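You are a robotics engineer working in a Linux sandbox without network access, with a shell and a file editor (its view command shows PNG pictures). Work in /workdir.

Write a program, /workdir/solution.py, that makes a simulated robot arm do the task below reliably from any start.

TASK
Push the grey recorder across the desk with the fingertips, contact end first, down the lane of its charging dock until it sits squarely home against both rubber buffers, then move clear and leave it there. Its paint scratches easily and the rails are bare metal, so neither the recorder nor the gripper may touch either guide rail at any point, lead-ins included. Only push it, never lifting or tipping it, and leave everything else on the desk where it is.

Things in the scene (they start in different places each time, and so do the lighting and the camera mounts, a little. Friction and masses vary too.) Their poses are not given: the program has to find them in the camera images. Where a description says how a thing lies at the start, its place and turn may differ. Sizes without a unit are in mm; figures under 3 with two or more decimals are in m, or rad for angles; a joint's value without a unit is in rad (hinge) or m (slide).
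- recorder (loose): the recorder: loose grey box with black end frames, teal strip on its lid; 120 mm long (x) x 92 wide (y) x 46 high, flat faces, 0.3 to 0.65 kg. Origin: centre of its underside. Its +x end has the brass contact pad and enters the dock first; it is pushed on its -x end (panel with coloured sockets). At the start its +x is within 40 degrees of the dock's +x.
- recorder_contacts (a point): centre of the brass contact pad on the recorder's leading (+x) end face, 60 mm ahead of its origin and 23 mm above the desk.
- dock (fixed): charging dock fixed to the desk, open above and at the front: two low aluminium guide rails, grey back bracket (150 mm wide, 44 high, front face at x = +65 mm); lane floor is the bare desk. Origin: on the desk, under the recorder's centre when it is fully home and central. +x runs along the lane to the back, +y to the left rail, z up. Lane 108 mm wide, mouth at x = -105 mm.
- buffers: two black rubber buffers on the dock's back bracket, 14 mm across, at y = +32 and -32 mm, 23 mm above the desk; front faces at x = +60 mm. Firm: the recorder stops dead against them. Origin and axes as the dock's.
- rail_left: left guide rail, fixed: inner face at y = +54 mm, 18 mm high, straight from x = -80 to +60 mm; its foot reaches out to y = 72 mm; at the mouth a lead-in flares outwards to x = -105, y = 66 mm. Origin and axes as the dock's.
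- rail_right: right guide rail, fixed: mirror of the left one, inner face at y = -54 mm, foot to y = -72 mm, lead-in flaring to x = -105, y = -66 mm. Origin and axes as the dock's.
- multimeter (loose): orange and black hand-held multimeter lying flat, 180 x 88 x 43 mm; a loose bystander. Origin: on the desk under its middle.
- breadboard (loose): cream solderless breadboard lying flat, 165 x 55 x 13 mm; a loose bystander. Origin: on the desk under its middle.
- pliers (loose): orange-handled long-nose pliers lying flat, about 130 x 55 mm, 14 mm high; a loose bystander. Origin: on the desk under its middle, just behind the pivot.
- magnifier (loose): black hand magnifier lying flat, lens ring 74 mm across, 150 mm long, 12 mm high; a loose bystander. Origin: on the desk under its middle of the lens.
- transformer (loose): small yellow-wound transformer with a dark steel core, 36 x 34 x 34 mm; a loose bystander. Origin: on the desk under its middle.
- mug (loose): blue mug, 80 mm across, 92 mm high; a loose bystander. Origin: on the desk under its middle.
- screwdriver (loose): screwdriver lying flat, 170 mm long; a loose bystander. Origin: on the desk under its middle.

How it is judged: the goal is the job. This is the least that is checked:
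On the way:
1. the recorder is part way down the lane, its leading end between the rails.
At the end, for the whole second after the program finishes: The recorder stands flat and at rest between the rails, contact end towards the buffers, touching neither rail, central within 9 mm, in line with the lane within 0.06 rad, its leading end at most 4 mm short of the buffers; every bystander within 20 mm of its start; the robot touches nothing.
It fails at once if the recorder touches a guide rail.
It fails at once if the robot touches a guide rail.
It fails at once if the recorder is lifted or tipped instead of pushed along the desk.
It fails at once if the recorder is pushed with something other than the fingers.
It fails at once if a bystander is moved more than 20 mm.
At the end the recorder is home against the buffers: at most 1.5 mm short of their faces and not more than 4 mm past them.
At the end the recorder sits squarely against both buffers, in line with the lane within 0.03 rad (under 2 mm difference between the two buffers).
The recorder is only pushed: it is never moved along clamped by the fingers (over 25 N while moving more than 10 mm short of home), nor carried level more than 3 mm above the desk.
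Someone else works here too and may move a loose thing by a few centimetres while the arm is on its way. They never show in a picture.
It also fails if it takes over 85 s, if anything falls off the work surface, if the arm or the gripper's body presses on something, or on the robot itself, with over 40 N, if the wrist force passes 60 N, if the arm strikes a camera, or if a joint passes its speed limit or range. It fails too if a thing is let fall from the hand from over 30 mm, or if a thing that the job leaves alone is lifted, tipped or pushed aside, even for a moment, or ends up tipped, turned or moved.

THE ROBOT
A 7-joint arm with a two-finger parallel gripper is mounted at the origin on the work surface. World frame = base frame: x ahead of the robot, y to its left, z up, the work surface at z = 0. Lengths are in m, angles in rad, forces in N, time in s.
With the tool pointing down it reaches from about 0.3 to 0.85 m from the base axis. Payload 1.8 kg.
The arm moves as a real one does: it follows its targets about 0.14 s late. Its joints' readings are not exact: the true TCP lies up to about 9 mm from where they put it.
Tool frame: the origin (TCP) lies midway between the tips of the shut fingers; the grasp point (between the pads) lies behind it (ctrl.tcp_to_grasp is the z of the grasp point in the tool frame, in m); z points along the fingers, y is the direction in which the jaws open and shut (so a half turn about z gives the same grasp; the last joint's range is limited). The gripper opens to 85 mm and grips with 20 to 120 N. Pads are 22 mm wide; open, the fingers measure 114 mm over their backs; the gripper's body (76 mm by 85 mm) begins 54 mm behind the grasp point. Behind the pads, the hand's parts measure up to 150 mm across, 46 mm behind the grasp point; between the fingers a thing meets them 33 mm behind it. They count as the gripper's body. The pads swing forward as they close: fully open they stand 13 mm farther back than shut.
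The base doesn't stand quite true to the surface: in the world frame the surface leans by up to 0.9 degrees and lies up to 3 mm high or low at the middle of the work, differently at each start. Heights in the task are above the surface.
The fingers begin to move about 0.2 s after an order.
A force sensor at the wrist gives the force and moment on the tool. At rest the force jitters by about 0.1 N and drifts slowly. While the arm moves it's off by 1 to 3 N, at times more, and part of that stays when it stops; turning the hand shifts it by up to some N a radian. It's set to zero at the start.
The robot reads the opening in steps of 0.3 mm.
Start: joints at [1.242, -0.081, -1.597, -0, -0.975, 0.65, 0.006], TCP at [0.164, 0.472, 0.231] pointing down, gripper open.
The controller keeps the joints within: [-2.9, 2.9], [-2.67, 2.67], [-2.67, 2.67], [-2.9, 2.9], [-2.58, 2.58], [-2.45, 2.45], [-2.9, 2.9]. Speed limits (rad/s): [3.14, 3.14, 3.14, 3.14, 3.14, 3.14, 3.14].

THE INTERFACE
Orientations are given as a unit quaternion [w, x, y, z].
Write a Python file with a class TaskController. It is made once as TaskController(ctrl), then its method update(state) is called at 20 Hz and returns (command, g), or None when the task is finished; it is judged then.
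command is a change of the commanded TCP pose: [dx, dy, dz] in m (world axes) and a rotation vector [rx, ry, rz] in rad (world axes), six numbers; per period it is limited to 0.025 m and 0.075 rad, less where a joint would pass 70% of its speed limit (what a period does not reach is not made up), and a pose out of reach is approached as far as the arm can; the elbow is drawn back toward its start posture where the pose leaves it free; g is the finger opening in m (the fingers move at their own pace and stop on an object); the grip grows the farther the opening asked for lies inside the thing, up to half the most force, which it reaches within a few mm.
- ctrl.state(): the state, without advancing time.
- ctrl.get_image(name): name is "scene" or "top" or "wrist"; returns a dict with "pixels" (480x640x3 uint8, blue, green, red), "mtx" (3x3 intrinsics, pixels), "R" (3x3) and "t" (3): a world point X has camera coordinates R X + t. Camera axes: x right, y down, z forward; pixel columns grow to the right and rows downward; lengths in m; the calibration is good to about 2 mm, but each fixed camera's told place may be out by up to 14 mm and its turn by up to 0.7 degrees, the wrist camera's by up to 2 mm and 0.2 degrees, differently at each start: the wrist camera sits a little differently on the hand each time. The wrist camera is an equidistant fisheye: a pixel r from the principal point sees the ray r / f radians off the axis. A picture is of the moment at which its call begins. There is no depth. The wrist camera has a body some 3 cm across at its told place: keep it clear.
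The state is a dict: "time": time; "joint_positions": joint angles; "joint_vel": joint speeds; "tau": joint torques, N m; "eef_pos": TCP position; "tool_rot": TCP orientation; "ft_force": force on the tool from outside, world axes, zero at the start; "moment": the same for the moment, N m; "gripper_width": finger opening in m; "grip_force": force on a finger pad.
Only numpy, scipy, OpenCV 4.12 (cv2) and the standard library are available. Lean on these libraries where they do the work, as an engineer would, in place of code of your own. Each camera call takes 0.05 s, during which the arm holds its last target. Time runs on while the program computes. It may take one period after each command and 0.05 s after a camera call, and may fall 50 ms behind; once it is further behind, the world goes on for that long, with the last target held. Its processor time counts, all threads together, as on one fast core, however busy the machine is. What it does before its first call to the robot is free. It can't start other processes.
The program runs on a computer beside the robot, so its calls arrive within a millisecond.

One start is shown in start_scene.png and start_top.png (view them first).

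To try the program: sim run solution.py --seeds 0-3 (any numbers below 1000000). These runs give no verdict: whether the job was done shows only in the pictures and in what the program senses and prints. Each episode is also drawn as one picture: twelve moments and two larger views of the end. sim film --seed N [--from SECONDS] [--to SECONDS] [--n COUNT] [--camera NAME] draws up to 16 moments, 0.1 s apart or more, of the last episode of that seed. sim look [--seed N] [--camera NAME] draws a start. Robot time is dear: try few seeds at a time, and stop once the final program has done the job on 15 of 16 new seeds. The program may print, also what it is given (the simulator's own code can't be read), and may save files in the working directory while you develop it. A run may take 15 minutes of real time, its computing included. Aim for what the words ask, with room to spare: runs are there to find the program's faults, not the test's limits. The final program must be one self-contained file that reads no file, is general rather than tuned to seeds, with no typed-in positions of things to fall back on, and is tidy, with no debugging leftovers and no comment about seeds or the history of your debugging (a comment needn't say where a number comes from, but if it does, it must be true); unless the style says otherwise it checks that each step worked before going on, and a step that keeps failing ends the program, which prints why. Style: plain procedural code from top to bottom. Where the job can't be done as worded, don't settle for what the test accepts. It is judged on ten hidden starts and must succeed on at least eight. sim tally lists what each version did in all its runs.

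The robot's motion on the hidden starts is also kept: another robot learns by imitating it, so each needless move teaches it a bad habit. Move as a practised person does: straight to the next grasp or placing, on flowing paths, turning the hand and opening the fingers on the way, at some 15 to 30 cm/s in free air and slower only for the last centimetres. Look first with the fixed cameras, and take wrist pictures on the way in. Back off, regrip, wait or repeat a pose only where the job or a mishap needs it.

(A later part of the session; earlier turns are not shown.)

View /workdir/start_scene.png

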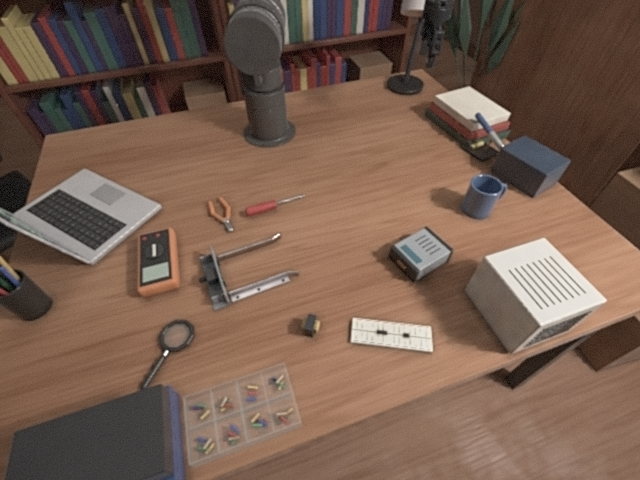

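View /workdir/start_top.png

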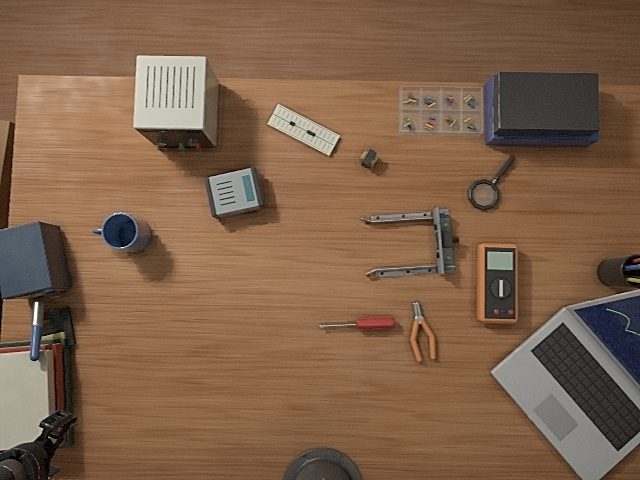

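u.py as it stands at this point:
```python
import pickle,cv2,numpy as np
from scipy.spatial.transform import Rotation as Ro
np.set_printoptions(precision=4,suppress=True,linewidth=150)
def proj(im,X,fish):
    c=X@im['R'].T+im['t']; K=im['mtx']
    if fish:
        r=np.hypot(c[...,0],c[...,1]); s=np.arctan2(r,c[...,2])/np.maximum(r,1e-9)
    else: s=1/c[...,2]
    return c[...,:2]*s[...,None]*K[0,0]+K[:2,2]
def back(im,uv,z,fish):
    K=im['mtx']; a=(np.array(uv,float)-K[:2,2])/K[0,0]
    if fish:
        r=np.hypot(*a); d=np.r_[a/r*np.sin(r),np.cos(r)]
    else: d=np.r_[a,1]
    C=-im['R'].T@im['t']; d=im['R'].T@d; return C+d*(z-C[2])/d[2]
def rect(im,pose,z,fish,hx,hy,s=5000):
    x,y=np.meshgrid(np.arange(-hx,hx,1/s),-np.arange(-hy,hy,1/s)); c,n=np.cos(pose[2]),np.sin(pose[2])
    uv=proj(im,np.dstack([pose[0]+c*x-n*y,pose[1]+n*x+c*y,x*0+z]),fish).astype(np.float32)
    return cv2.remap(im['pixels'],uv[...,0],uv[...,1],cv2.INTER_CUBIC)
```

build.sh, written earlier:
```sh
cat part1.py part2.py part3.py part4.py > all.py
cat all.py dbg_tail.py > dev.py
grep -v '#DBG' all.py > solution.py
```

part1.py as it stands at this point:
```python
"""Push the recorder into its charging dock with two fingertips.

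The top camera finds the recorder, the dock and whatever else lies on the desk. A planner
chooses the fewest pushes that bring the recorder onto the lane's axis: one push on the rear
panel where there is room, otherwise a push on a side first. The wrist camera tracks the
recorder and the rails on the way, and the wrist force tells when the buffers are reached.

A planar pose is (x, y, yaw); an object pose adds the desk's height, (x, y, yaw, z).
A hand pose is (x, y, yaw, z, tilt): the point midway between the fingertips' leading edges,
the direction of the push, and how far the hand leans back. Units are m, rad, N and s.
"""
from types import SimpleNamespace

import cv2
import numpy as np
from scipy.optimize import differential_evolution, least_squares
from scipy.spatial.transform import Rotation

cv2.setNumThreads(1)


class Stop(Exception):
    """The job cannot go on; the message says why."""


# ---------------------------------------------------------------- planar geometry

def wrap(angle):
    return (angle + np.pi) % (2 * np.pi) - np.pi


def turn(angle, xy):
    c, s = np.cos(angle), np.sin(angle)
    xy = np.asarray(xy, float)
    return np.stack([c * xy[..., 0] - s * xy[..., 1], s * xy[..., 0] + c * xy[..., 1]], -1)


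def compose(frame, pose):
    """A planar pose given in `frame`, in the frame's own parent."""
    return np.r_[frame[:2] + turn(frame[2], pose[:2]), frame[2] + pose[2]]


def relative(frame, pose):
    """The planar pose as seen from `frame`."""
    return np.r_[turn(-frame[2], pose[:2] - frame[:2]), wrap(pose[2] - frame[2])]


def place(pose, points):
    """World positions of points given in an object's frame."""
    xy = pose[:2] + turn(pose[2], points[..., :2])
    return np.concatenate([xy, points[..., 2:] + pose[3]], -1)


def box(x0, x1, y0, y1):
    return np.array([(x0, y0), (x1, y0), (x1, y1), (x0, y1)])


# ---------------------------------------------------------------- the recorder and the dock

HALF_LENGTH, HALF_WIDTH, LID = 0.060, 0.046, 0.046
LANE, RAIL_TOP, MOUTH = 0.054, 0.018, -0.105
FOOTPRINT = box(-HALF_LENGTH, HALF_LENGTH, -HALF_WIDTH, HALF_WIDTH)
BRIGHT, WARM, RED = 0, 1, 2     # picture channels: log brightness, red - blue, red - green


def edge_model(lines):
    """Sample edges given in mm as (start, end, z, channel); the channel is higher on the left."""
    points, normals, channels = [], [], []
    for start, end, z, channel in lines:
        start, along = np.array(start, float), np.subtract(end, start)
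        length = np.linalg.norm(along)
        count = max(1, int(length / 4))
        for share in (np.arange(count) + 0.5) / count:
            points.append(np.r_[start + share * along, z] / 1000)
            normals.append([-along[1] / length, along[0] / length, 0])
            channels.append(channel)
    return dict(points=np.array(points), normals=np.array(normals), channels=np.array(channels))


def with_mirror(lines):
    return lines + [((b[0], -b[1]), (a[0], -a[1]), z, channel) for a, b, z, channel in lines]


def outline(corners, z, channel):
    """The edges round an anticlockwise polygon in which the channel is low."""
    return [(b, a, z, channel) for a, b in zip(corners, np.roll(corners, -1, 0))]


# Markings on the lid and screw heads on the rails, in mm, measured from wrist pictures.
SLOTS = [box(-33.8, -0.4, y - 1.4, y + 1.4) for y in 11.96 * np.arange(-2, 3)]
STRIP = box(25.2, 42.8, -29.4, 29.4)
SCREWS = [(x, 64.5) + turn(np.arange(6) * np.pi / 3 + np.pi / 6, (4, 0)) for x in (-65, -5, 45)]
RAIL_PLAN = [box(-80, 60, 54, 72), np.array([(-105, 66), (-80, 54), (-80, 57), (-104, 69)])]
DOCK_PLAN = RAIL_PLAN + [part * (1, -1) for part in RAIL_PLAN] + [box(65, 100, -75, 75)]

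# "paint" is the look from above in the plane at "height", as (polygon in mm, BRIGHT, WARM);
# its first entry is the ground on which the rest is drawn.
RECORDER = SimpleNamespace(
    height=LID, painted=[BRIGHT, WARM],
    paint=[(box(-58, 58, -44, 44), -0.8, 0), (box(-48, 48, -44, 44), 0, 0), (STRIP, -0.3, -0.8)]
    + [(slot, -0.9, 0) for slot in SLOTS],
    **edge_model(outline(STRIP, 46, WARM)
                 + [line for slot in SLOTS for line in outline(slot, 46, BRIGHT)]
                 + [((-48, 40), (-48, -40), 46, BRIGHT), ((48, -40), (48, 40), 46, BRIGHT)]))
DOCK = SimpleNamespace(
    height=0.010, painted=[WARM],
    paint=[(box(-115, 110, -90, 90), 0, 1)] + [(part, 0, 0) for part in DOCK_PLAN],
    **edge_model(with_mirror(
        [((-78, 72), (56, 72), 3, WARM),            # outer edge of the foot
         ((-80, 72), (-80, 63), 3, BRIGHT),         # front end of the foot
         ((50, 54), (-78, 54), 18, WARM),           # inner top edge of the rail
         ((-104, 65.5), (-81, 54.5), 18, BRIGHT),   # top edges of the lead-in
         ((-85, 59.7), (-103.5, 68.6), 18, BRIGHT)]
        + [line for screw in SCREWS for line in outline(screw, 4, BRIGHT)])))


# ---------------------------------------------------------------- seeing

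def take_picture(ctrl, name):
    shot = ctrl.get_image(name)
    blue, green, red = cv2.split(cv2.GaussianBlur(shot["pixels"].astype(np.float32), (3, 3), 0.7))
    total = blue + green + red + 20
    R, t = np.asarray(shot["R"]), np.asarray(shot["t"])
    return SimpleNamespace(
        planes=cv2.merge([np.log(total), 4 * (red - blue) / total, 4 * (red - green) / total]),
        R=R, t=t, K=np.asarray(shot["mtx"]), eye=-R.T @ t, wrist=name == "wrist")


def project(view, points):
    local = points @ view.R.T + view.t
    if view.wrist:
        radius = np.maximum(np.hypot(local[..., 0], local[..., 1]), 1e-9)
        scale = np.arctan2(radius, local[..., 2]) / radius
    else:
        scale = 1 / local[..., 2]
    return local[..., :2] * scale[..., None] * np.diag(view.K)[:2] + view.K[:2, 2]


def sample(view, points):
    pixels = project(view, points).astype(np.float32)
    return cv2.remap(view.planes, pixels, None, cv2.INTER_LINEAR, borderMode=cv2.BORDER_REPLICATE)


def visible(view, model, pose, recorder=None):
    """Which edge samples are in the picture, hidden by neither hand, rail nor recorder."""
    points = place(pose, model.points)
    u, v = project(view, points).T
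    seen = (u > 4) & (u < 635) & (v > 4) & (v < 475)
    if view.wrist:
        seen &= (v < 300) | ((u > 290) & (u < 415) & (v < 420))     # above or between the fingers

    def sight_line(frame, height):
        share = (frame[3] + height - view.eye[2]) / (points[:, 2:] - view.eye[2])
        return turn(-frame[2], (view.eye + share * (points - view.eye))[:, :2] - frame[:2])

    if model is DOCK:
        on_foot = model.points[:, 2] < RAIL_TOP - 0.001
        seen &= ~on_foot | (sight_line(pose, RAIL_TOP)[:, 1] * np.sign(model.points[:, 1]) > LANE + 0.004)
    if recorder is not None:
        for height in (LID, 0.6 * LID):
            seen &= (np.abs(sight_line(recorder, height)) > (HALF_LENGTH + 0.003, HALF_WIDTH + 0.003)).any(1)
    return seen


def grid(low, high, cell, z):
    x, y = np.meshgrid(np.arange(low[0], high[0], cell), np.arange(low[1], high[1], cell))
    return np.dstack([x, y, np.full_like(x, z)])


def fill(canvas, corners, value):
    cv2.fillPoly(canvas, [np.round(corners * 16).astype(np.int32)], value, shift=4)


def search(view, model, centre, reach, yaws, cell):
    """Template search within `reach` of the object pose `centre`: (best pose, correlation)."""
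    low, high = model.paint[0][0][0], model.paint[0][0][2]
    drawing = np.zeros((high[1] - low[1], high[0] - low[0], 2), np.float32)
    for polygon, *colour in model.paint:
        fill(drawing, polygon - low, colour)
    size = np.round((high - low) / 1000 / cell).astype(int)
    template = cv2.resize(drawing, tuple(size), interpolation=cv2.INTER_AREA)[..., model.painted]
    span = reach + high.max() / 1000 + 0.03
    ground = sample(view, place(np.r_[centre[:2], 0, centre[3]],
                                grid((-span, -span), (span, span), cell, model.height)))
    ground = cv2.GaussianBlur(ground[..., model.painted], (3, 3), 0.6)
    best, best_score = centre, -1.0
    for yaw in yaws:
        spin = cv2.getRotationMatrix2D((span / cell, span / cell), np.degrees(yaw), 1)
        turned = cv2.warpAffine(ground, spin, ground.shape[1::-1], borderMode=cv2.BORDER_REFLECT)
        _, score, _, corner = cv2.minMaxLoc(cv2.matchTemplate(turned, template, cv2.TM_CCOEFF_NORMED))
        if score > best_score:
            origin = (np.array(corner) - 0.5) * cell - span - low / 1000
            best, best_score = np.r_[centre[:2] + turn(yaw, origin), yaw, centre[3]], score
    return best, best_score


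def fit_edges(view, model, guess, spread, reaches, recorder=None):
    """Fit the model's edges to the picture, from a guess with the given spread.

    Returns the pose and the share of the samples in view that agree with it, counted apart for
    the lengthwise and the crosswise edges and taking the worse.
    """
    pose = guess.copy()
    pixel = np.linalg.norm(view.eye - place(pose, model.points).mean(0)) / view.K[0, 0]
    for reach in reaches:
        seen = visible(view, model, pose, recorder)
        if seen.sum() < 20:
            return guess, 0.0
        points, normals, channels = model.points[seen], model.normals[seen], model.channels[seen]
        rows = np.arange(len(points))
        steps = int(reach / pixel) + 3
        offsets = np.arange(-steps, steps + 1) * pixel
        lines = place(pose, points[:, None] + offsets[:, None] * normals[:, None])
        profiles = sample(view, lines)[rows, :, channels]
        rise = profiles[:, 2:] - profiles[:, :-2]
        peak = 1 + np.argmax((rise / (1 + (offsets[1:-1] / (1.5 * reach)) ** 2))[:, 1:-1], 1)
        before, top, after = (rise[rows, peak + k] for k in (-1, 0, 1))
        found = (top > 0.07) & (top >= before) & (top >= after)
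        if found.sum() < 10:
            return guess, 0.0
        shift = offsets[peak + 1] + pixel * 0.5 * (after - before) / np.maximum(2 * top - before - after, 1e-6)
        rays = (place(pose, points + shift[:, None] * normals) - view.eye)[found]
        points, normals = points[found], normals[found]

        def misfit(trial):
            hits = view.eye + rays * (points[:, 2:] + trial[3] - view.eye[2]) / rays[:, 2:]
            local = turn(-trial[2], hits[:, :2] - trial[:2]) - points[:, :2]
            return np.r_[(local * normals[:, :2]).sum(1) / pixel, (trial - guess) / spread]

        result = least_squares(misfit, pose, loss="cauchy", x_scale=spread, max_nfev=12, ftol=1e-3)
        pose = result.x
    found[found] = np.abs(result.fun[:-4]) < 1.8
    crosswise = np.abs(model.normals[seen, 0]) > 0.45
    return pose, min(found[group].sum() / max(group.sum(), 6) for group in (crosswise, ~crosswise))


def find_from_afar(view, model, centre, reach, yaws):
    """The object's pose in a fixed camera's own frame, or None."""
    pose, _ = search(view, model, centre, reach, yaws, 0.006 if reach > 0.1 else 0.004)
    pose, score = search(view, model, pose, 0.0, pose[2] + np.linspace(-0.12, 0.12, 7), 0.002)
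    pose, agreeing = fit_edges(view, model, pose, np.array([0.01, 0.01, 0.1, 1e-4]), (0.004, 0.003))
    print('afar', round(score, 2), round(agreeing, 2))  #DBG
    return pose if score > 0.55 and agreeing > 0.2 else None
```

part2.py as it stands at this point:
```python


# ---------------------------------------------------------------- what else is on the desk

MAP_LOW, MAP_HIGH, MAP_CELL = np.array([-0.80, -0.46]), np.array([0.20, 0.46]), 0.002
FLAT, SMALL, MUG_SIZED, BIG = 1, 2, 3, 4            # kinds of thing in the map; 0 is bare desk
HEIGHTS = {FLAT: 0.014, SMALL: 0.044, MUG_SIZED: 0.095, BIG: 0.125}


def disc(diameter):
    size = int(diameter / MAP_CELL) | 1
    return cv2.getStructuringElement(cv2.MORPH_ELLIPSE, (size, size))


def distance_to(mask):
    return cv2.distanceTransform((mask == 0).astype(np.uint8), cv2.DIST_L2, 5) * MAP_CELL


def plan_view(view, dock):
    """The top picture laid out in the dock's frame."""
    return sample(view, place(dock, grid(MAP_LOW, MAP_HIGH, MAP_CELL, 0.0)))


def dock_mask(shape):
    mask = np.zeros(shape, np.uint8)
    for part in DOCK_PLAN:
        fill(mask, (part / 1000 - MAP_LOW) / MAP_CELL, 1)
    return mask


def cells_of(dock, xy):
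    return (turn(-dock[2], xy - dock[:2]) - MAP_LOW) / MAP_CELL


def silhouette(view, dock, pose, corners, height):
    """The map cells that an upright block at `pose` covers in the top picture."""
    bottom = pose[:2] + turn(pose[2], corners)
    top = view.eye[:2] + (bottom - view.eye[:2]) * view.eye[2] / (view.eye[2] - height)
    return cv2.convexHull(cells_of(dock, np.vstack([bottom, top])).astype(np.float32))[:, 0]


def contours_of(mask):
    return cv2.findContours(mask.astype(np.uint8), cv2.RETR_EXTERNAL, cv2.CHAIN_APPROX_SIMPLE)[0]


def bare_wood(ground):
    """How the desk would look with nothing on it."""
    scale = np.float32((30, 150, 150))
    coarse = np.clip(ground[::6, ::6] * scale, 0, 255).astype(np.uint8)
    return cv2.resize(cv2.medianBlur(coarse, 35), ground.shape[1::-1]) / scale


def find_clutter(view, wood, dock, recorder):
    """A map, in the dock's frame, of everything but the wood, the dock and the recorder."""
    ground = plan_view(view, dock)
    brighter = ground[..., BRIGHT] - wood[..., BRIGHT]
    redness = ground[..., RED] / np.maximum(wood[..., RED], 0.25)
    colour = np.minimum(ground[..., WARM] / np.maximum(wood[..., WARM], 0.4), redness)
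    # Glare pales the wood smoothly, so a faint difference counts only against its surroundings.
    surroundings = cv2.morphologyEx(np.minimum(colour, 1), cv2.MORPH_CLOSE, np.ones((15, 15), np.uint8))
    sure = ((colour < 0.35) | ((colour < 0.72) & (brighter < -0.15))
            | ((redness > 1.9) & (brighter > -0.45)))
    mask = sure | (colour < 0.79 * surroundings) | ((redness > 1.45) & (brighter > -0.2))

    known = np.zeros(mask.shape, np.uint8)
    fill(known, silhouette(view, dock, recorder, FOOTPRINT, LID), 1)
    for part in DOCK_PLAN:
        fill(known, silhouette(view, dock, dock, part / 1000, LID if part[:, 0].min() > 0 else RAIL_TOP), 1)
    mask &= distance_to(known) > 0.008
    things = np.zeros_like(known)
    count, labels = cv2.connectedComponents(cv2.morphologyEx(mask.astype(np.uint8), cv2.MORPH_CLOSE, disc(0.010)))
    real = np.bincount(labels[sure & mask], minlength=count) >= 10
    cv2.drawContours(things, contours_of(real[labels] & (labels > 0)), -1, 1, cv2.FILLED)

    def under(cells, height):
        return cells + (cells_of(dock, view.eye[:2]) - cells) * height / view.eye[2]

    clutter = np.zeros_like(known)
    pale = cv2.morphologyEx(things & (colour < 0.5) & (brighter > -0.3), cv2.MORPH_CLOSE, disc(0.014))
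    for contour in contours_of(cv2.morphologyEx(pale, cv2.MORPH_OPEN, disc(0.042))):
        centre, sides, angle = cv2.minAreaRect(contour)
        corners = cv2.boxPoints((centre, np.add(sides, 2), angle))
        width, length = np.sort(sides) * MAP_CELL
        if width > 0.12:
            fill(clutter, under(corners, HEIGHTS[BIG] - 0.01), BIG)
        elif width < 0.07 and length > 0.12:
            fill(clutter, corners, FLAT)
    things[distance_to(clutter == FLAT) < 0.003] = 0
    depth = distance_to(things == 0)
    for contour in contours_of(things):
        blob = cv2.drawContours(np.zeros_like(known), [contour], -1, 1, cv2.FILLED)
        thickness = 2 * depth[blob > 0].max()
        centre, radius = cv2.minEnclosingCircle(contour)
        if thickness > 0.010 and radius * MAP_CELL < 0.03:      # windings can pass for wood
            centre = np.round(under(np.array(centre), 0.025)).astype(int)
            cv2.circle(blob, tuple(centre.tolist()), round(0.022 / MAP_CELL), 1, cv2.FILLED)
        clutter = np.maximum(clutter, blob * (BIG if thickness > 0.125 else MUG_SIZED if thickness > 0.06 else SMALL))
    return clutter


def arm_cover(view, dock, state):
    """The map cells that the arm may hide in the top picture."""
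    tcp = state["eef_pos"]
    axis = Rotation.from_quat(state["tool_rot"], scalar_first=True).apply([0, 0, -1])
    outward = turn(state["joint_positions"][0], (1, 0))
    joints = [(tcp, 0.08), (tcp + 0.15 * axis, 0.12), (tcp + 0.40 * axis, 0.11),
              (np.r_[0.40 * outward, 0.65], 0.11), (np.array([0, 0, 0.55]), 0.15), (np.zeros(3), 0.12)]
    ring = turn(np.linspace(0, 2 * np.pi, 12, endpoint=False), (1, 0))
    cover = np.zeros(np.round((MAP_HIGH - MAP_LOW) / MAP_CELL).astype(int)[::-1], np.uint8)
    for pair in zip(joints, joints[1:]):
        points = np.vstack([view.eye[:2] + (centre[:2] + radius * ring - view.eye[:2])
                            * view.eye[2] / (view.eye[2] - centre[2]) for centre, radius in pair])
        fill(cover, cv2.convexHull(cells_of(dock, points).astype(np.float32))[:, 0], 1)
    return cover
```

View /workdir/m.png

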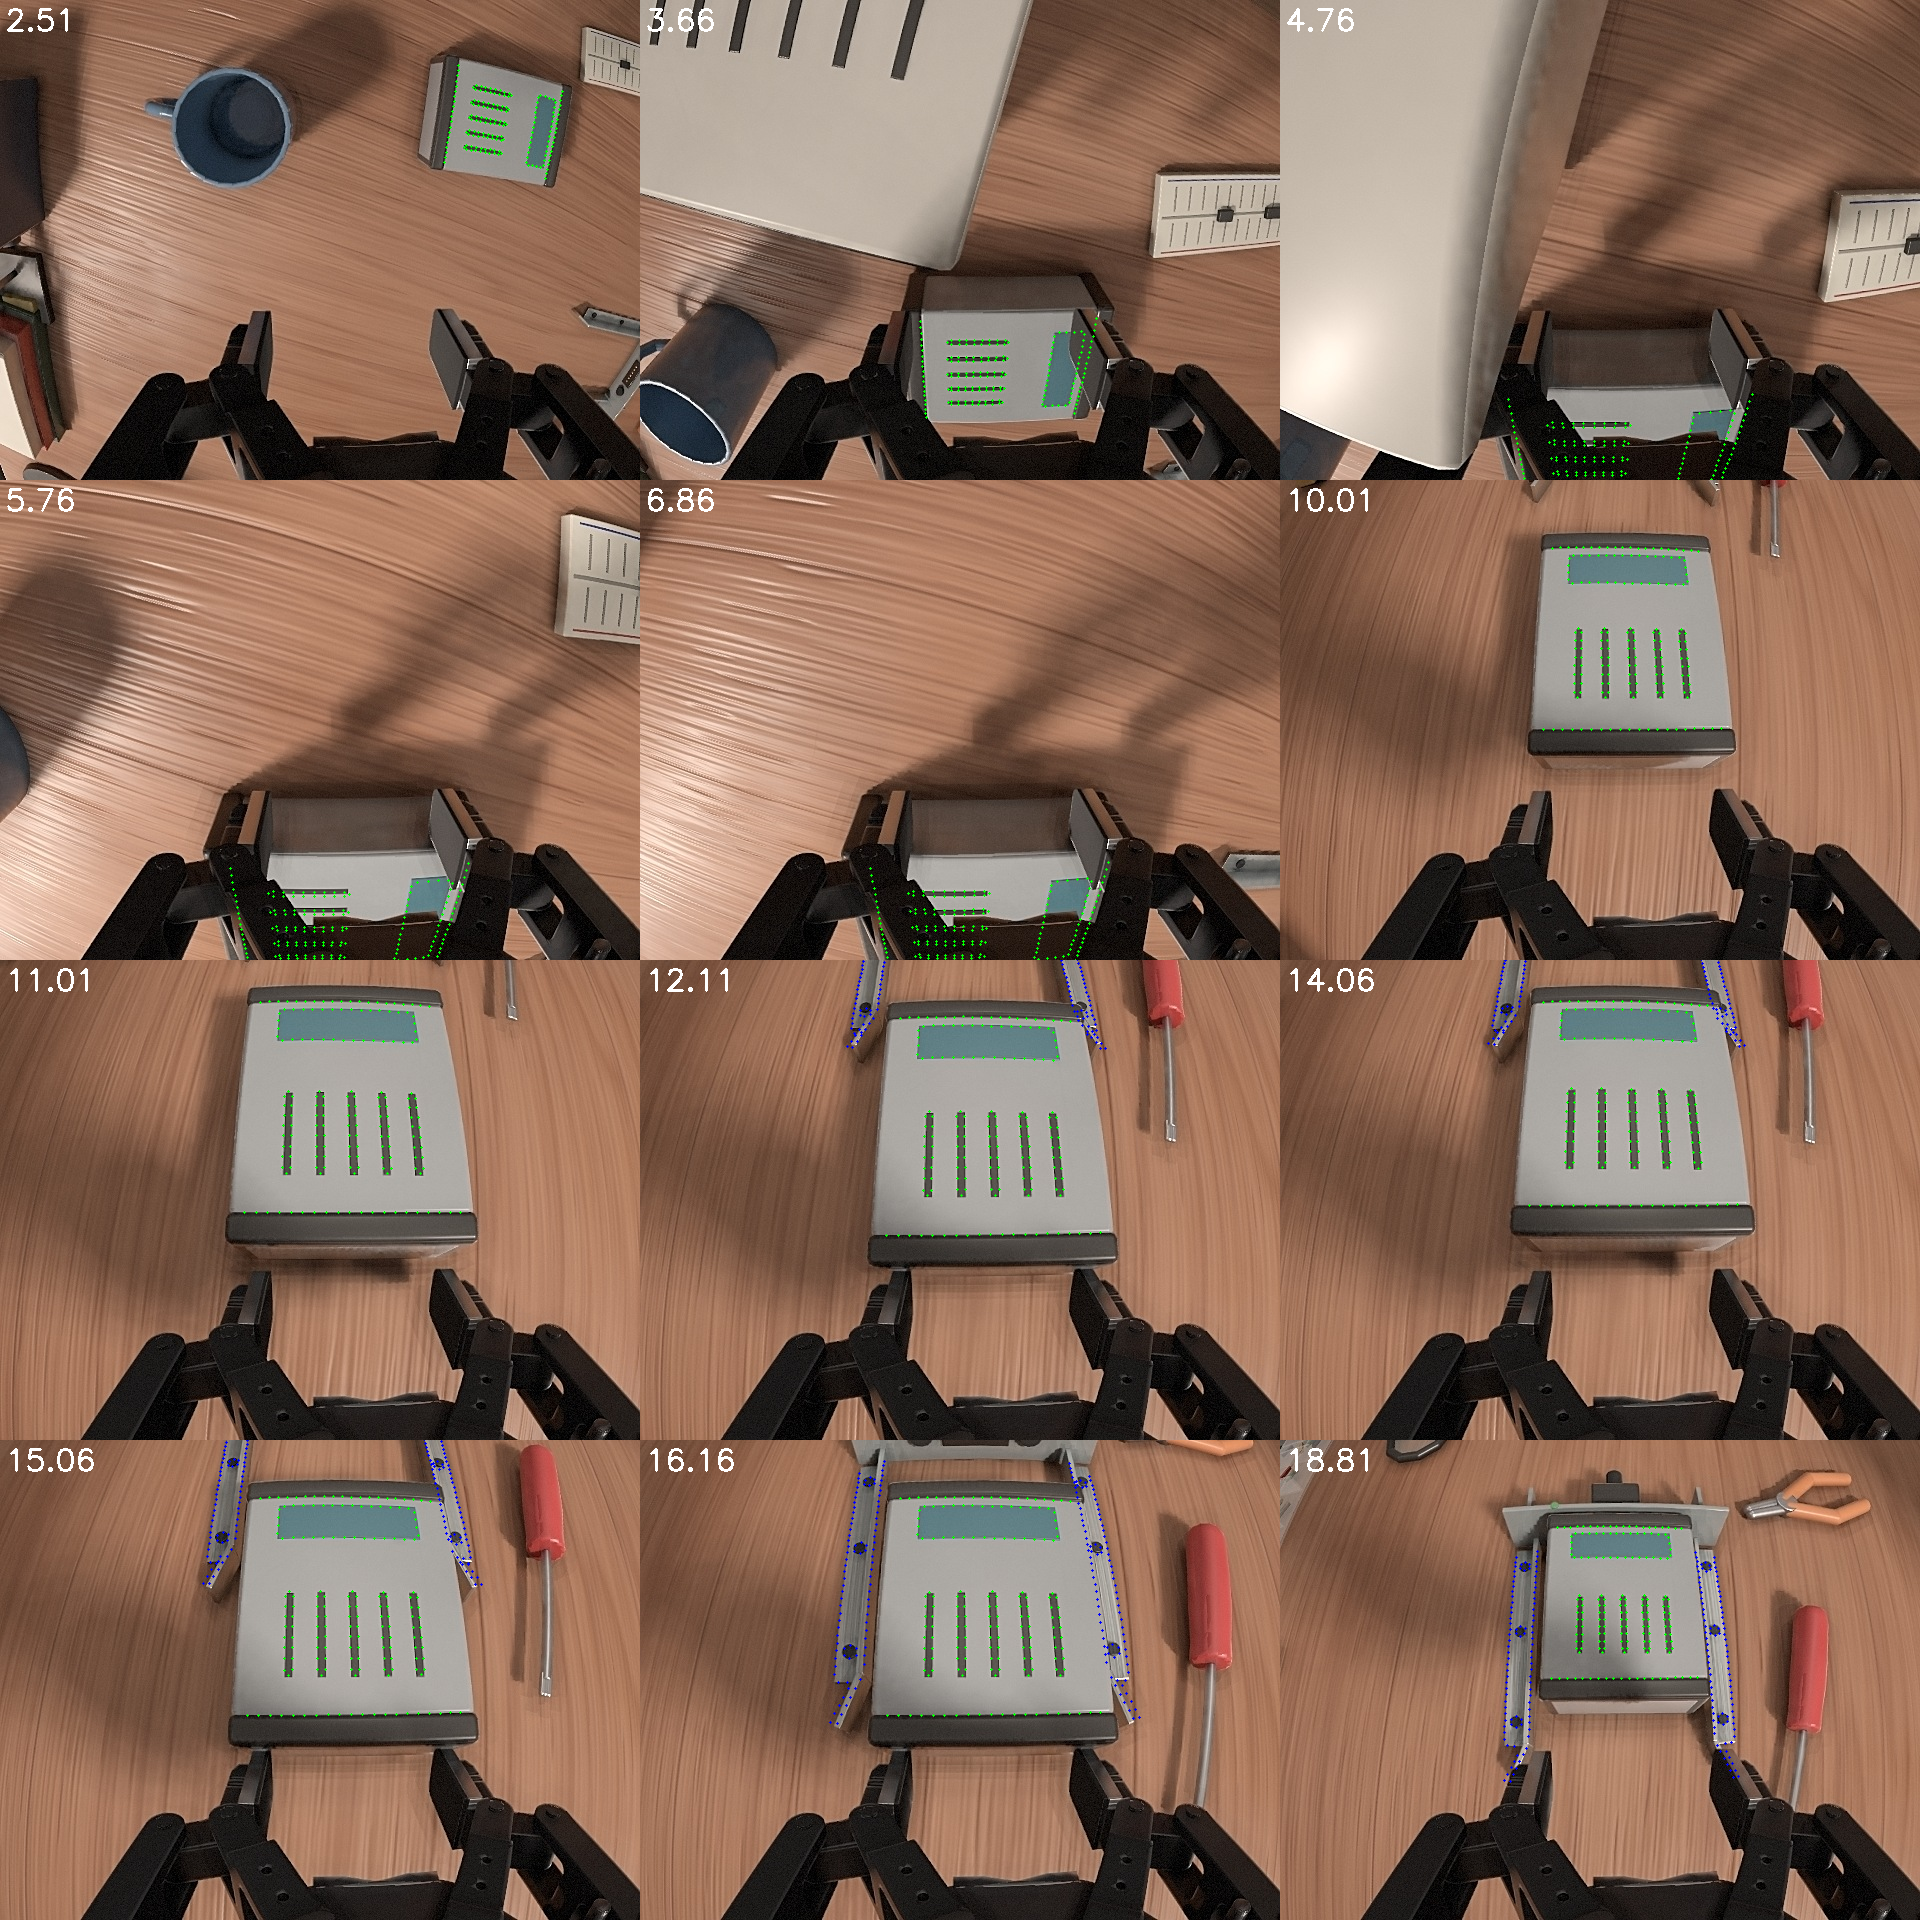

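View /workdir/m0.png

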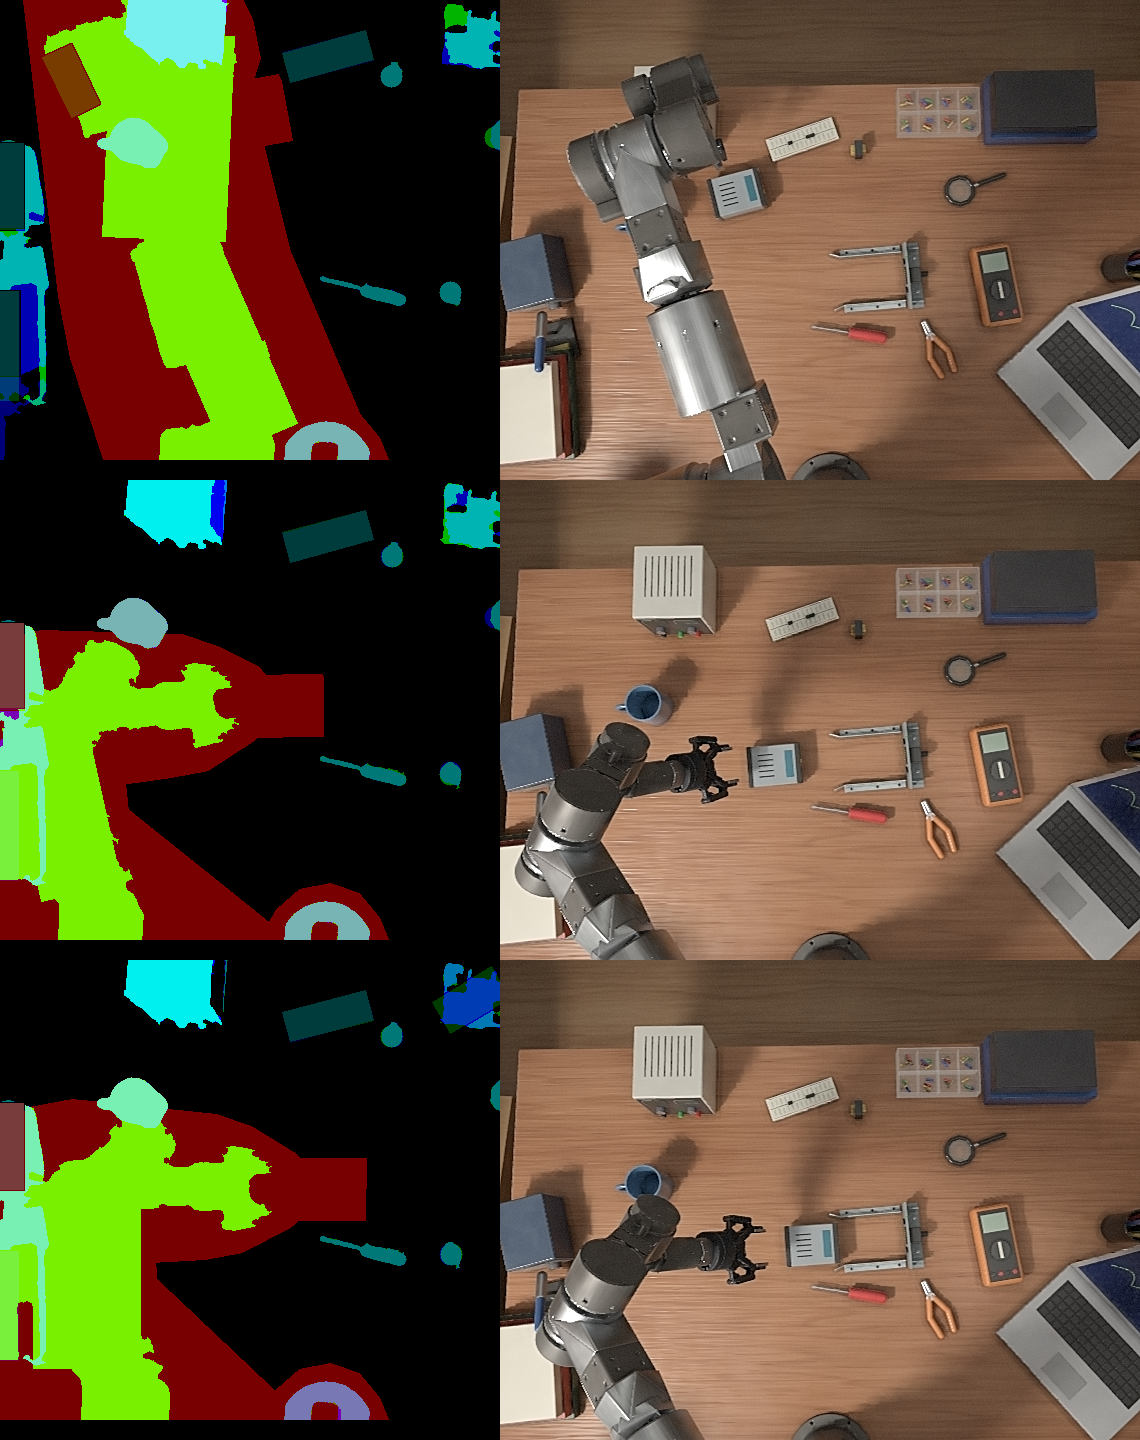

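```bash
cd /workdir; cat > t6.py <<'E'
from u import *
exec(open('solution.py').read())
import glob
class C:
    def __init__(s,d): s.d=d
    def get_image(s,n): return s.d
def load(f):
    LOG,FITS,SHOTS=pickle.load(open(f,'rb'))
    W={}
    for x in SHOTS:
        if x[0]=='wrist':
            im=dict(x[2])
            if im['pixels'].ndim<3: im['pixels']=cv2.imdecode(im['pixels'],1)
            W[round(x[1],2)]=im
    return LOG,FITS,W
if __name__=='__main__':
  O=[]
  for f,ts in (('data/run_2152304.pkl',(6.42,6.83,7.62)),('data/run_2157105.pkl',(11.91,14.96,15.96))):
    LOG,FITS,W=load(f);d=[x[5] for x in FITS if x[1]=='dock'][-6]
    row=[]
    for t in ts:
        im=W[min(W,key=lambda k:abs(k-t))]
        p=np.r_[compose(d,np.array([-.04,0,0])),0]
        a=rect(im,p[:3],d[3]+.003,1,.08,.09,4000)[:720,:640];a=cv2.convertScaleAbs(a,alpha=1.3)
        for q in place(d,DOCK.points):
            C0=-im['R'].T@im['t'];h=C0+(q-C0)*(d[3]+.003-C0[2])/(q[2]-C0[2]);l=turn(-p[2],h[:2]-p[:2])
            cv2.circle(a,(round((l[0]+.08)*4000),round((.09-l[1])*4000)),1,(0,255,0),-1)
        row.append(a)
    O.append(np.hstack(row))
  cv2.imwrite('m.png',np.vstack(O))
  # PSU corner
  cv2.imwrite('m0.png',np.hstack([W[min(W,key=lambda k:abs(k-t))]['pixels'] for t in (3.16,3.66)]))
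E
python3 t6.py
```

View /workdir/m.png

View /workdir/m0.png

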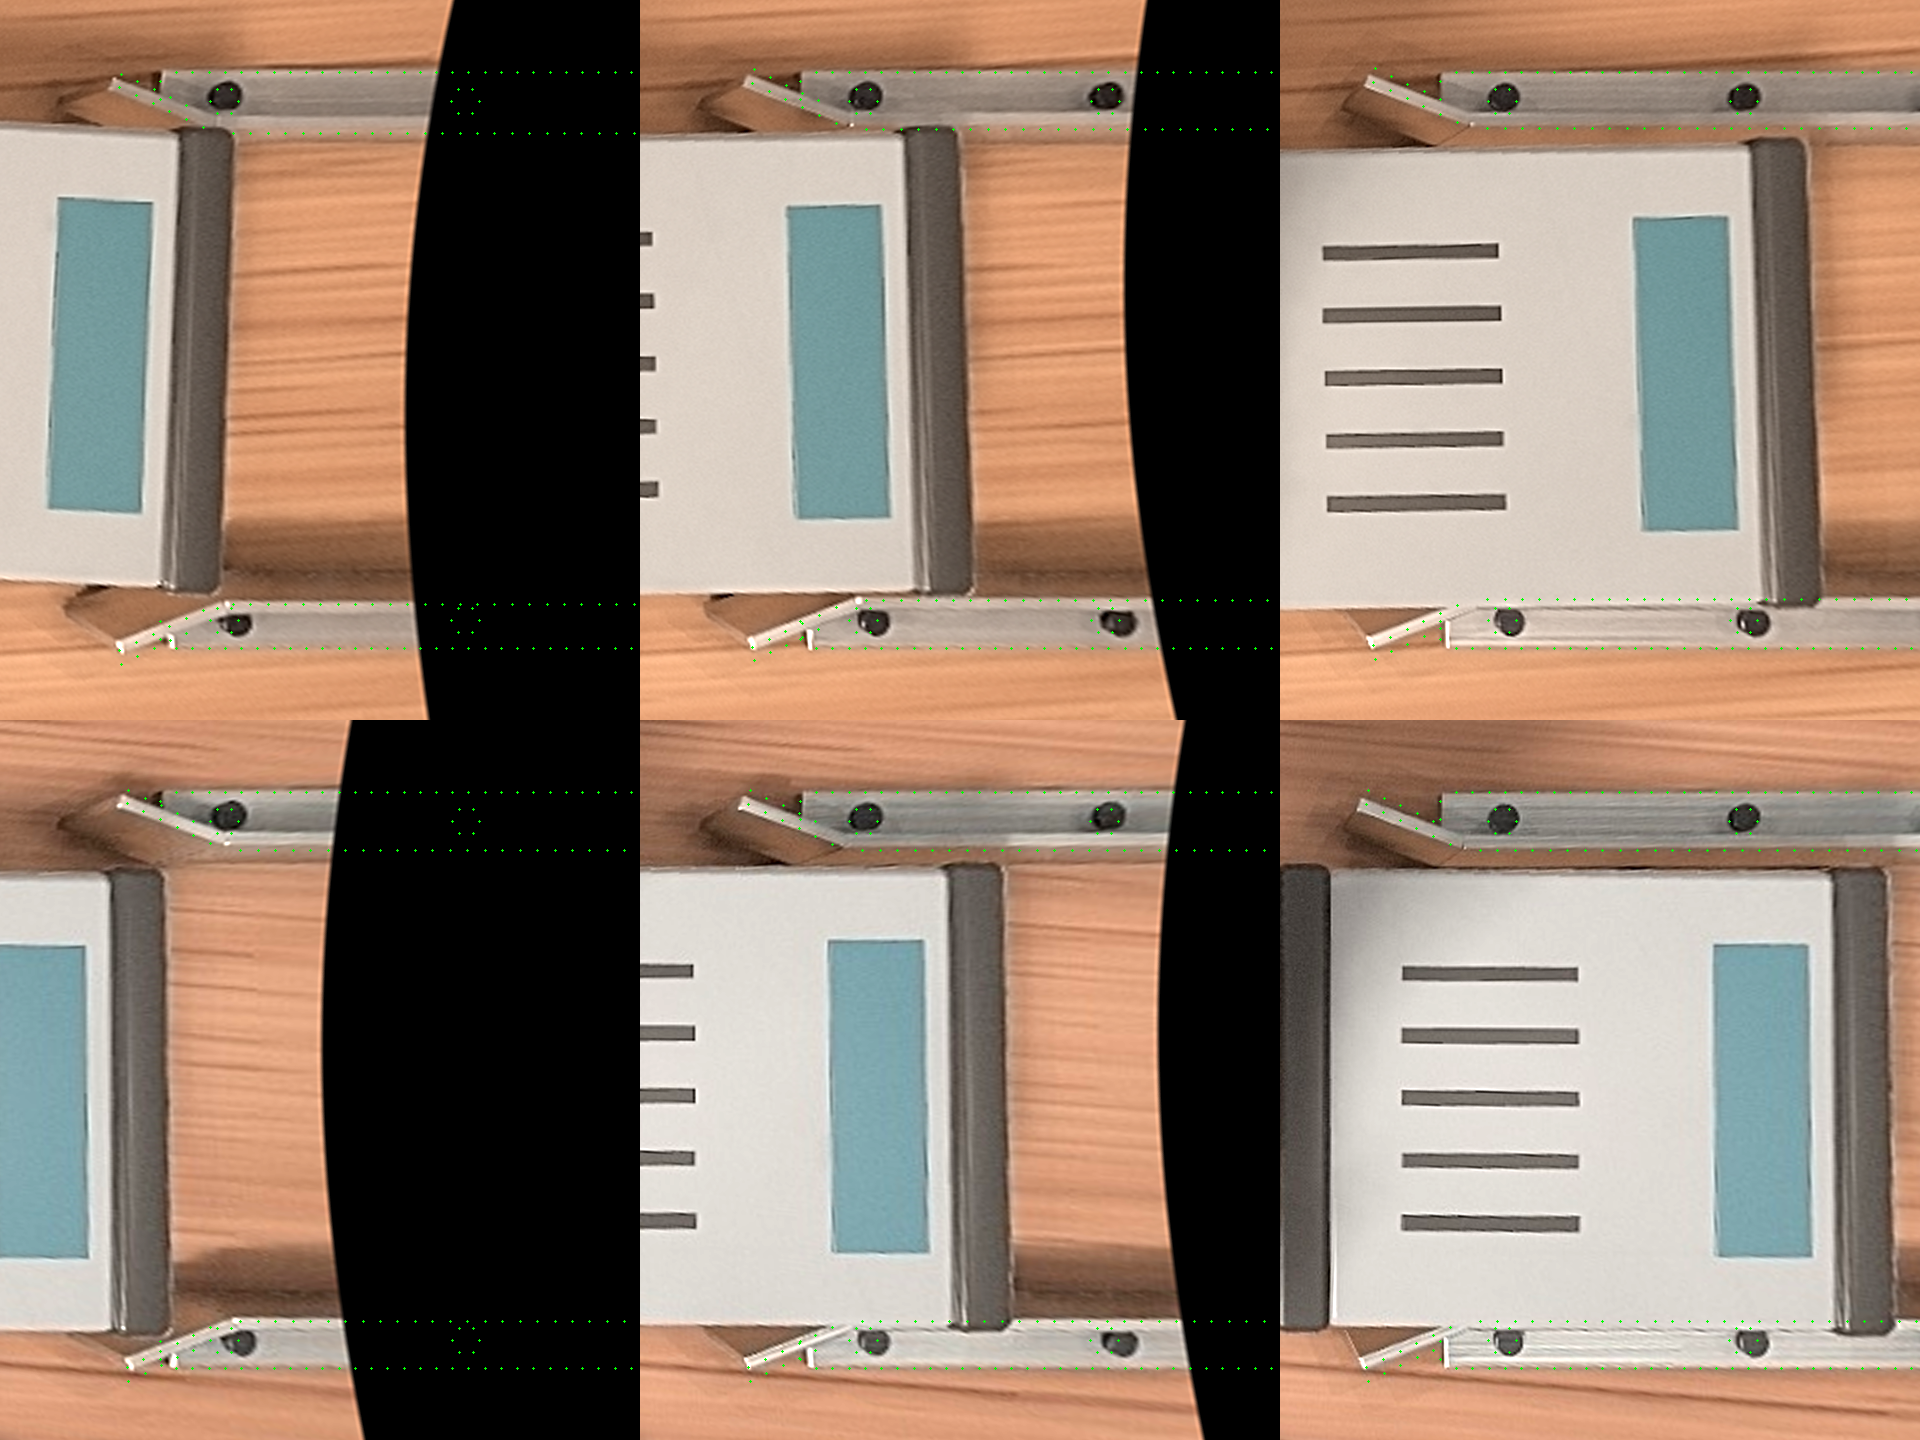

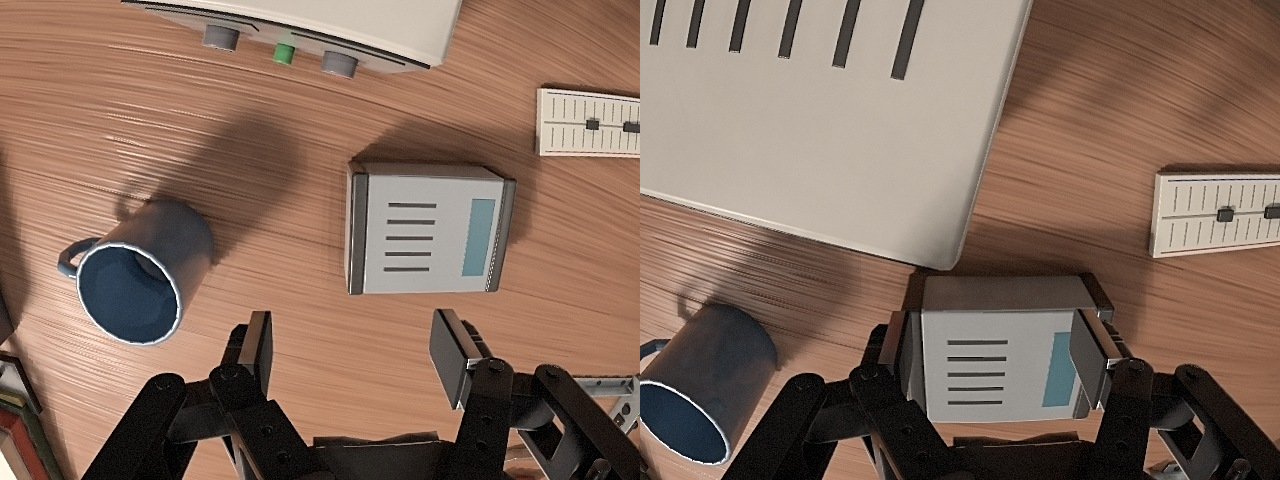

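```bash
cd /workdir; cat > t7.py <<'E'
from t6 import *
LOG,FITS,W=load('data/run_2157105.pkl')
g=lambda t:W[min(W,key=lambda k:abs(k-t))]
for z in np.arange(.09,.16,.01): print(round(z,2),back(g(3.16),(430,67),z,1),back(g(3.66),(310,269),z,1))
print('cam',-g(4.76)['R'].T@g(4.76)['t'])
SC=[(x,64.5)+turn(np.arange(10)*np.pi/5+np.pi/10,(3.8,0)) for x in (-65,-5,45)]
base=[((-78,72),(56,72),3,WARM)]+[l for s in SC for l in outline(s,4,BRIGHT)]
old=DOCK
def mk(lines): return SimpleNamespace(**edge_model(with_mirror(lines)))
tests={'inner':((50,54),(-78,54),18),'li_in_a':((-82,54.96),(-90,58.8),18),'li_in_b':((-95,61.2),(-103,65.04),18),'li_out':((-101,67.4),(-91,62.6),18),'end':((-80,66),(-80,71),3),'foot':((-78,72),(56,72),3)}
res={}
for f in ('data/run_2152304.pkl','data/run_2157105.pkl'):
    LOG,FITS,W=load(f);d=[x[5] for x in FITS if x[1]=='dock'][-6]
    for x in FITS:
        if x[1]!='dock':continue
        rec=[y[5] for y in FITS if y[1]=='rec' and y[0]<=x[0]][-1]
        v=take_picture(C(W[round(x[0],2)]),'wrist')
        import t6; t6.DOCK=M=mk(base)
        p,a=fit_edges(v,M,d,np.array([.003,.003,.004,.002]),(.004,.002),rec)
        res.setdefault('fit',[]).append(np.r_[relative(d,p)*1000,(p[3]-rec[3])*1000,a])
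        for n,l in tests.items():
            t6.DOCK=T=mk([l+(WARM,)]);s=visible(v,T,p,rec)
            if not s.any(): continue
            o=np.arange(-14,15)*.00025
            pr=sample(v,place(p,T.points[s][:,None]+o[:,None]*T.normals[s][:,None]))[...,1]
            r=pr[:,4:]-pr[:,:-4];res.setdefault(n,[]).extend(zip(o[2:-2][r.argmax(1)]*1000,r.max(1)))
for n,r in res.items(): print(n,np.percentile(r,[10,50,90],axis=0).T.round(2).tolist())
E
python3 t7.py
```

```text
0.09 [0.7782 0.2611 0.09  ] [0.7631 0.2617 0.09  ]
0.1 [0.7772 0.2638 0.1   ] [0.7682 0.2629 0.1   ]
0.11 [0.7761 0.2664 0.11  ] [0.7733 0.264  0.11  ]
0.12 [0.775  0.2691 0.12  ] [0.7784 0.2652 0.12  ]
0.13 [0.774  0.2717 0.13  ] [0.7834 0.2663 0.13  ]
0.14 [0.7729 0.2744 0.14  ] [0.7885 0.2675 0.14  ]
0.15 [0.7719 0.277  0.15  ] [0.7936 0.2686 0.15  ]
0.16 [0.7708 0.2797 0.16  ] [0.7987 0.2698 0.16  ]
cam [0.8207 0.26   0.1461]
fit [[-0.22, -0.01, 0.88], [-0.0, 0.33, 0.81], [-0.84, 0.06, 3.96], [-0.15, 0.22, 0.6], [0.64, 0.83, 0.92]]
inner [[-0.25, 0.5, 1.25], [0.14, 0.22, 0.3]]
li_in_a [[0.5, 0.75, 1.25], [0.2, 0.29, 0.39]]
li_in_b [[1.75, 2.25, 2.75], [0.24, 0.32, 0.41]]
li_out [[-2.0, -1.5, -0.25], [0.19, 0.32, 0.47]]
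end [[-0.75, 0.25, 1.0], [0.17, 0.39, 0.55]]
foot [[-0.25, 0.0, 0.25], [0.18, 0.24, 0.35]]
```

```bash
cd /workdir; python3 - <<'E'
def rep(s,a,b):
    assert a in s,a
    return s.replace(a,b)
s=open('part1.py').read()
s=rep(s,"turn(np.arange(6) * np.pi / 3 + np.pi / 6, (4, 0))","turn((np.arange(10) + 0.5) * np.pi / 5, (3.8, 0))")
s=rep(s,"[(-105, 66), (-80, 54), (-80, 57), (-104, 69)]","[(-106, 63), (-80, 54), (-80, 57), (-105, 67)]")
s=rep(s,'''         ((-80, 72), (-80, 63), 3, BRIGHT),         # front end of the foot
         ((50, 54), (-78, 54), 18, WARM),           # inner top edge of the rail
         ((-104, 65.5), (-81, 54.5), 18, BRIGHT),   # top edges of the lead-in
         ((-85, 59.7), (-103.5, 68.6), 18, BRIGHT)]''','''         ((-80, 66), (-80, 71), 3, WARM),           # front end of the foot
         ((50, 53.6), (-78, 53.6), 18, WARM),       # inner top edge of the rail
         ((-82, 54.7), (-103, 62), 18, WARM),       # top edges of the lead-in
         ((-102, 65.5), (-90, 61.3), 18, WARM)]''')
s=rep(s,"Markings on the lid and screw heads on the rails,","Markings on the lid and details of the rails,")
open('part1.py','w').write(s)
s=open('part2.py').read()
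s=rep(s,"BIG: 0.125}","BIG: 0.128}")
open('part2.py','w').write(s)
E
sh build.sh; cat > t8.py <<'E'
from t6 import *
import sys
for f in sys.argv[1:]:
    LOG,FITS,W=load(f);d=[x[5] for x in FITS if x[1]=='dock'][-6];rng=np.random.default_rng(0);out=[]
    for x in FITS:
        if x[1]!='dock':continue
        rec=[y[5] for y in FITS if y[1]=='rec' and y[0]<=x[0]][-1]
        v=take_picture(C(W[round(x[0],2)]),'wrist')
        for k in range(4):
            rig=SimpleNamespace(dock=d+np.r_[rng.uniform(-.007,.007,2),rng.uniform(-.01,.01),0],dock_sightings=0,recorder=rec);v.time=0
            p=track_dock(rig,v)
            out.append(np.r_[relative(d,rec)[0],relative(d,p)] if p is not None else np.r_[relative(d,rec)[0],[np.nan]*3])
    out=np.array(out)*1000
    for lo,hi in((-300,-170),(-170,-140),(-140,-80),(-80,10)):
        o=out[(out[:,0]>lo)&(out[:,0]<=hi)]
        if len(o):print(lo,len(o),'fail',np.isnan(o[:,1]).mean().round(2),np.nanmax(abs(o[:,1:]),0).round(1))
    V=np.array([l['joint_vel'] for l in LOG]);i,j=np.unravel_index(abs(V).argmax(),V.shape);print('vmax',abs(V).max(0),LOG[i]['time'],j)
    tr=np.array([l['sent'][:3] for l in LOG])[1:]-np.diff([l['cmd'][:3] for l in LOG],axis=0);print(np.cumsum(tr,0)[::15].T*1000)
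E
python3 t8.py data/run_2152304.pkl data/run_2157105.pkl
```

```text
-300 8 fail 0.0 [1.2 1.4 5.8]
-170 20 fail 0.1 [0.7 1.1 7.7]
-140 40 fail 0.02 [0.6 1.1 7.2]
-80 56 fail 0.02 [0.5 0.3 2.8]
vmax [0.3092 0.5911 0.7489 0.2513 0.1553 0.484  1.1333] 1.775 6
[[  0.       0.       0.       0.      -1.4342  -1.7898  -5.172   -4.0297  -3.9378  -3.9378]
 [  0.       0.       0.       0.      -5.1832  -6.2671 -10.4108 -11.5188 -11.4208 -11.4208]
 [  0.       0.       0.       0.      -8.5907  -8.3323 -10.3019  -9.8473  -9.8324  -9.8324]]
-300 12 fail 0.25 [ 1.8  2.1 13.9]
-170 80 fail 0.01 [1.8 1.1 8.5]
-140 36 fail 0.0 [0.7 1.  8.6]
-80 64 fail 0.0 [0.9 0.3 3. ]
vmax [0.7082 0.7562 0.512  0.6608 0.2407 0.5198 2.0915] 8.9583 6
[[ 0.1594  0.3176  0.3176  0.3176 -0.3475 -0.7407 -1.0941 -0.3936 -0.3936 -0.5043 -0.5084 -0.4957 -0.4348 -0.4739 -0.3927 -0.3927 -0.3927]
 [ 0.3768  0.7532  0.7532  0.7532 -0.3522 -0.4963 -0.5887 -0.4874 -0.4874 -0.3465 -1.3242 -1.203  -1.2289 -1.4572 -1.4247 -1.4247 -1.4247]
 [ 0.5944  1.1869  1.1869  1.1869 -0.6415 -0.1526 -0.4758 -0.4718 -0.4718 -1.4658 -0.9312 -0.9499 -1.3119 -0.6818 -0.717  -0.717  -0.717 ]]
```

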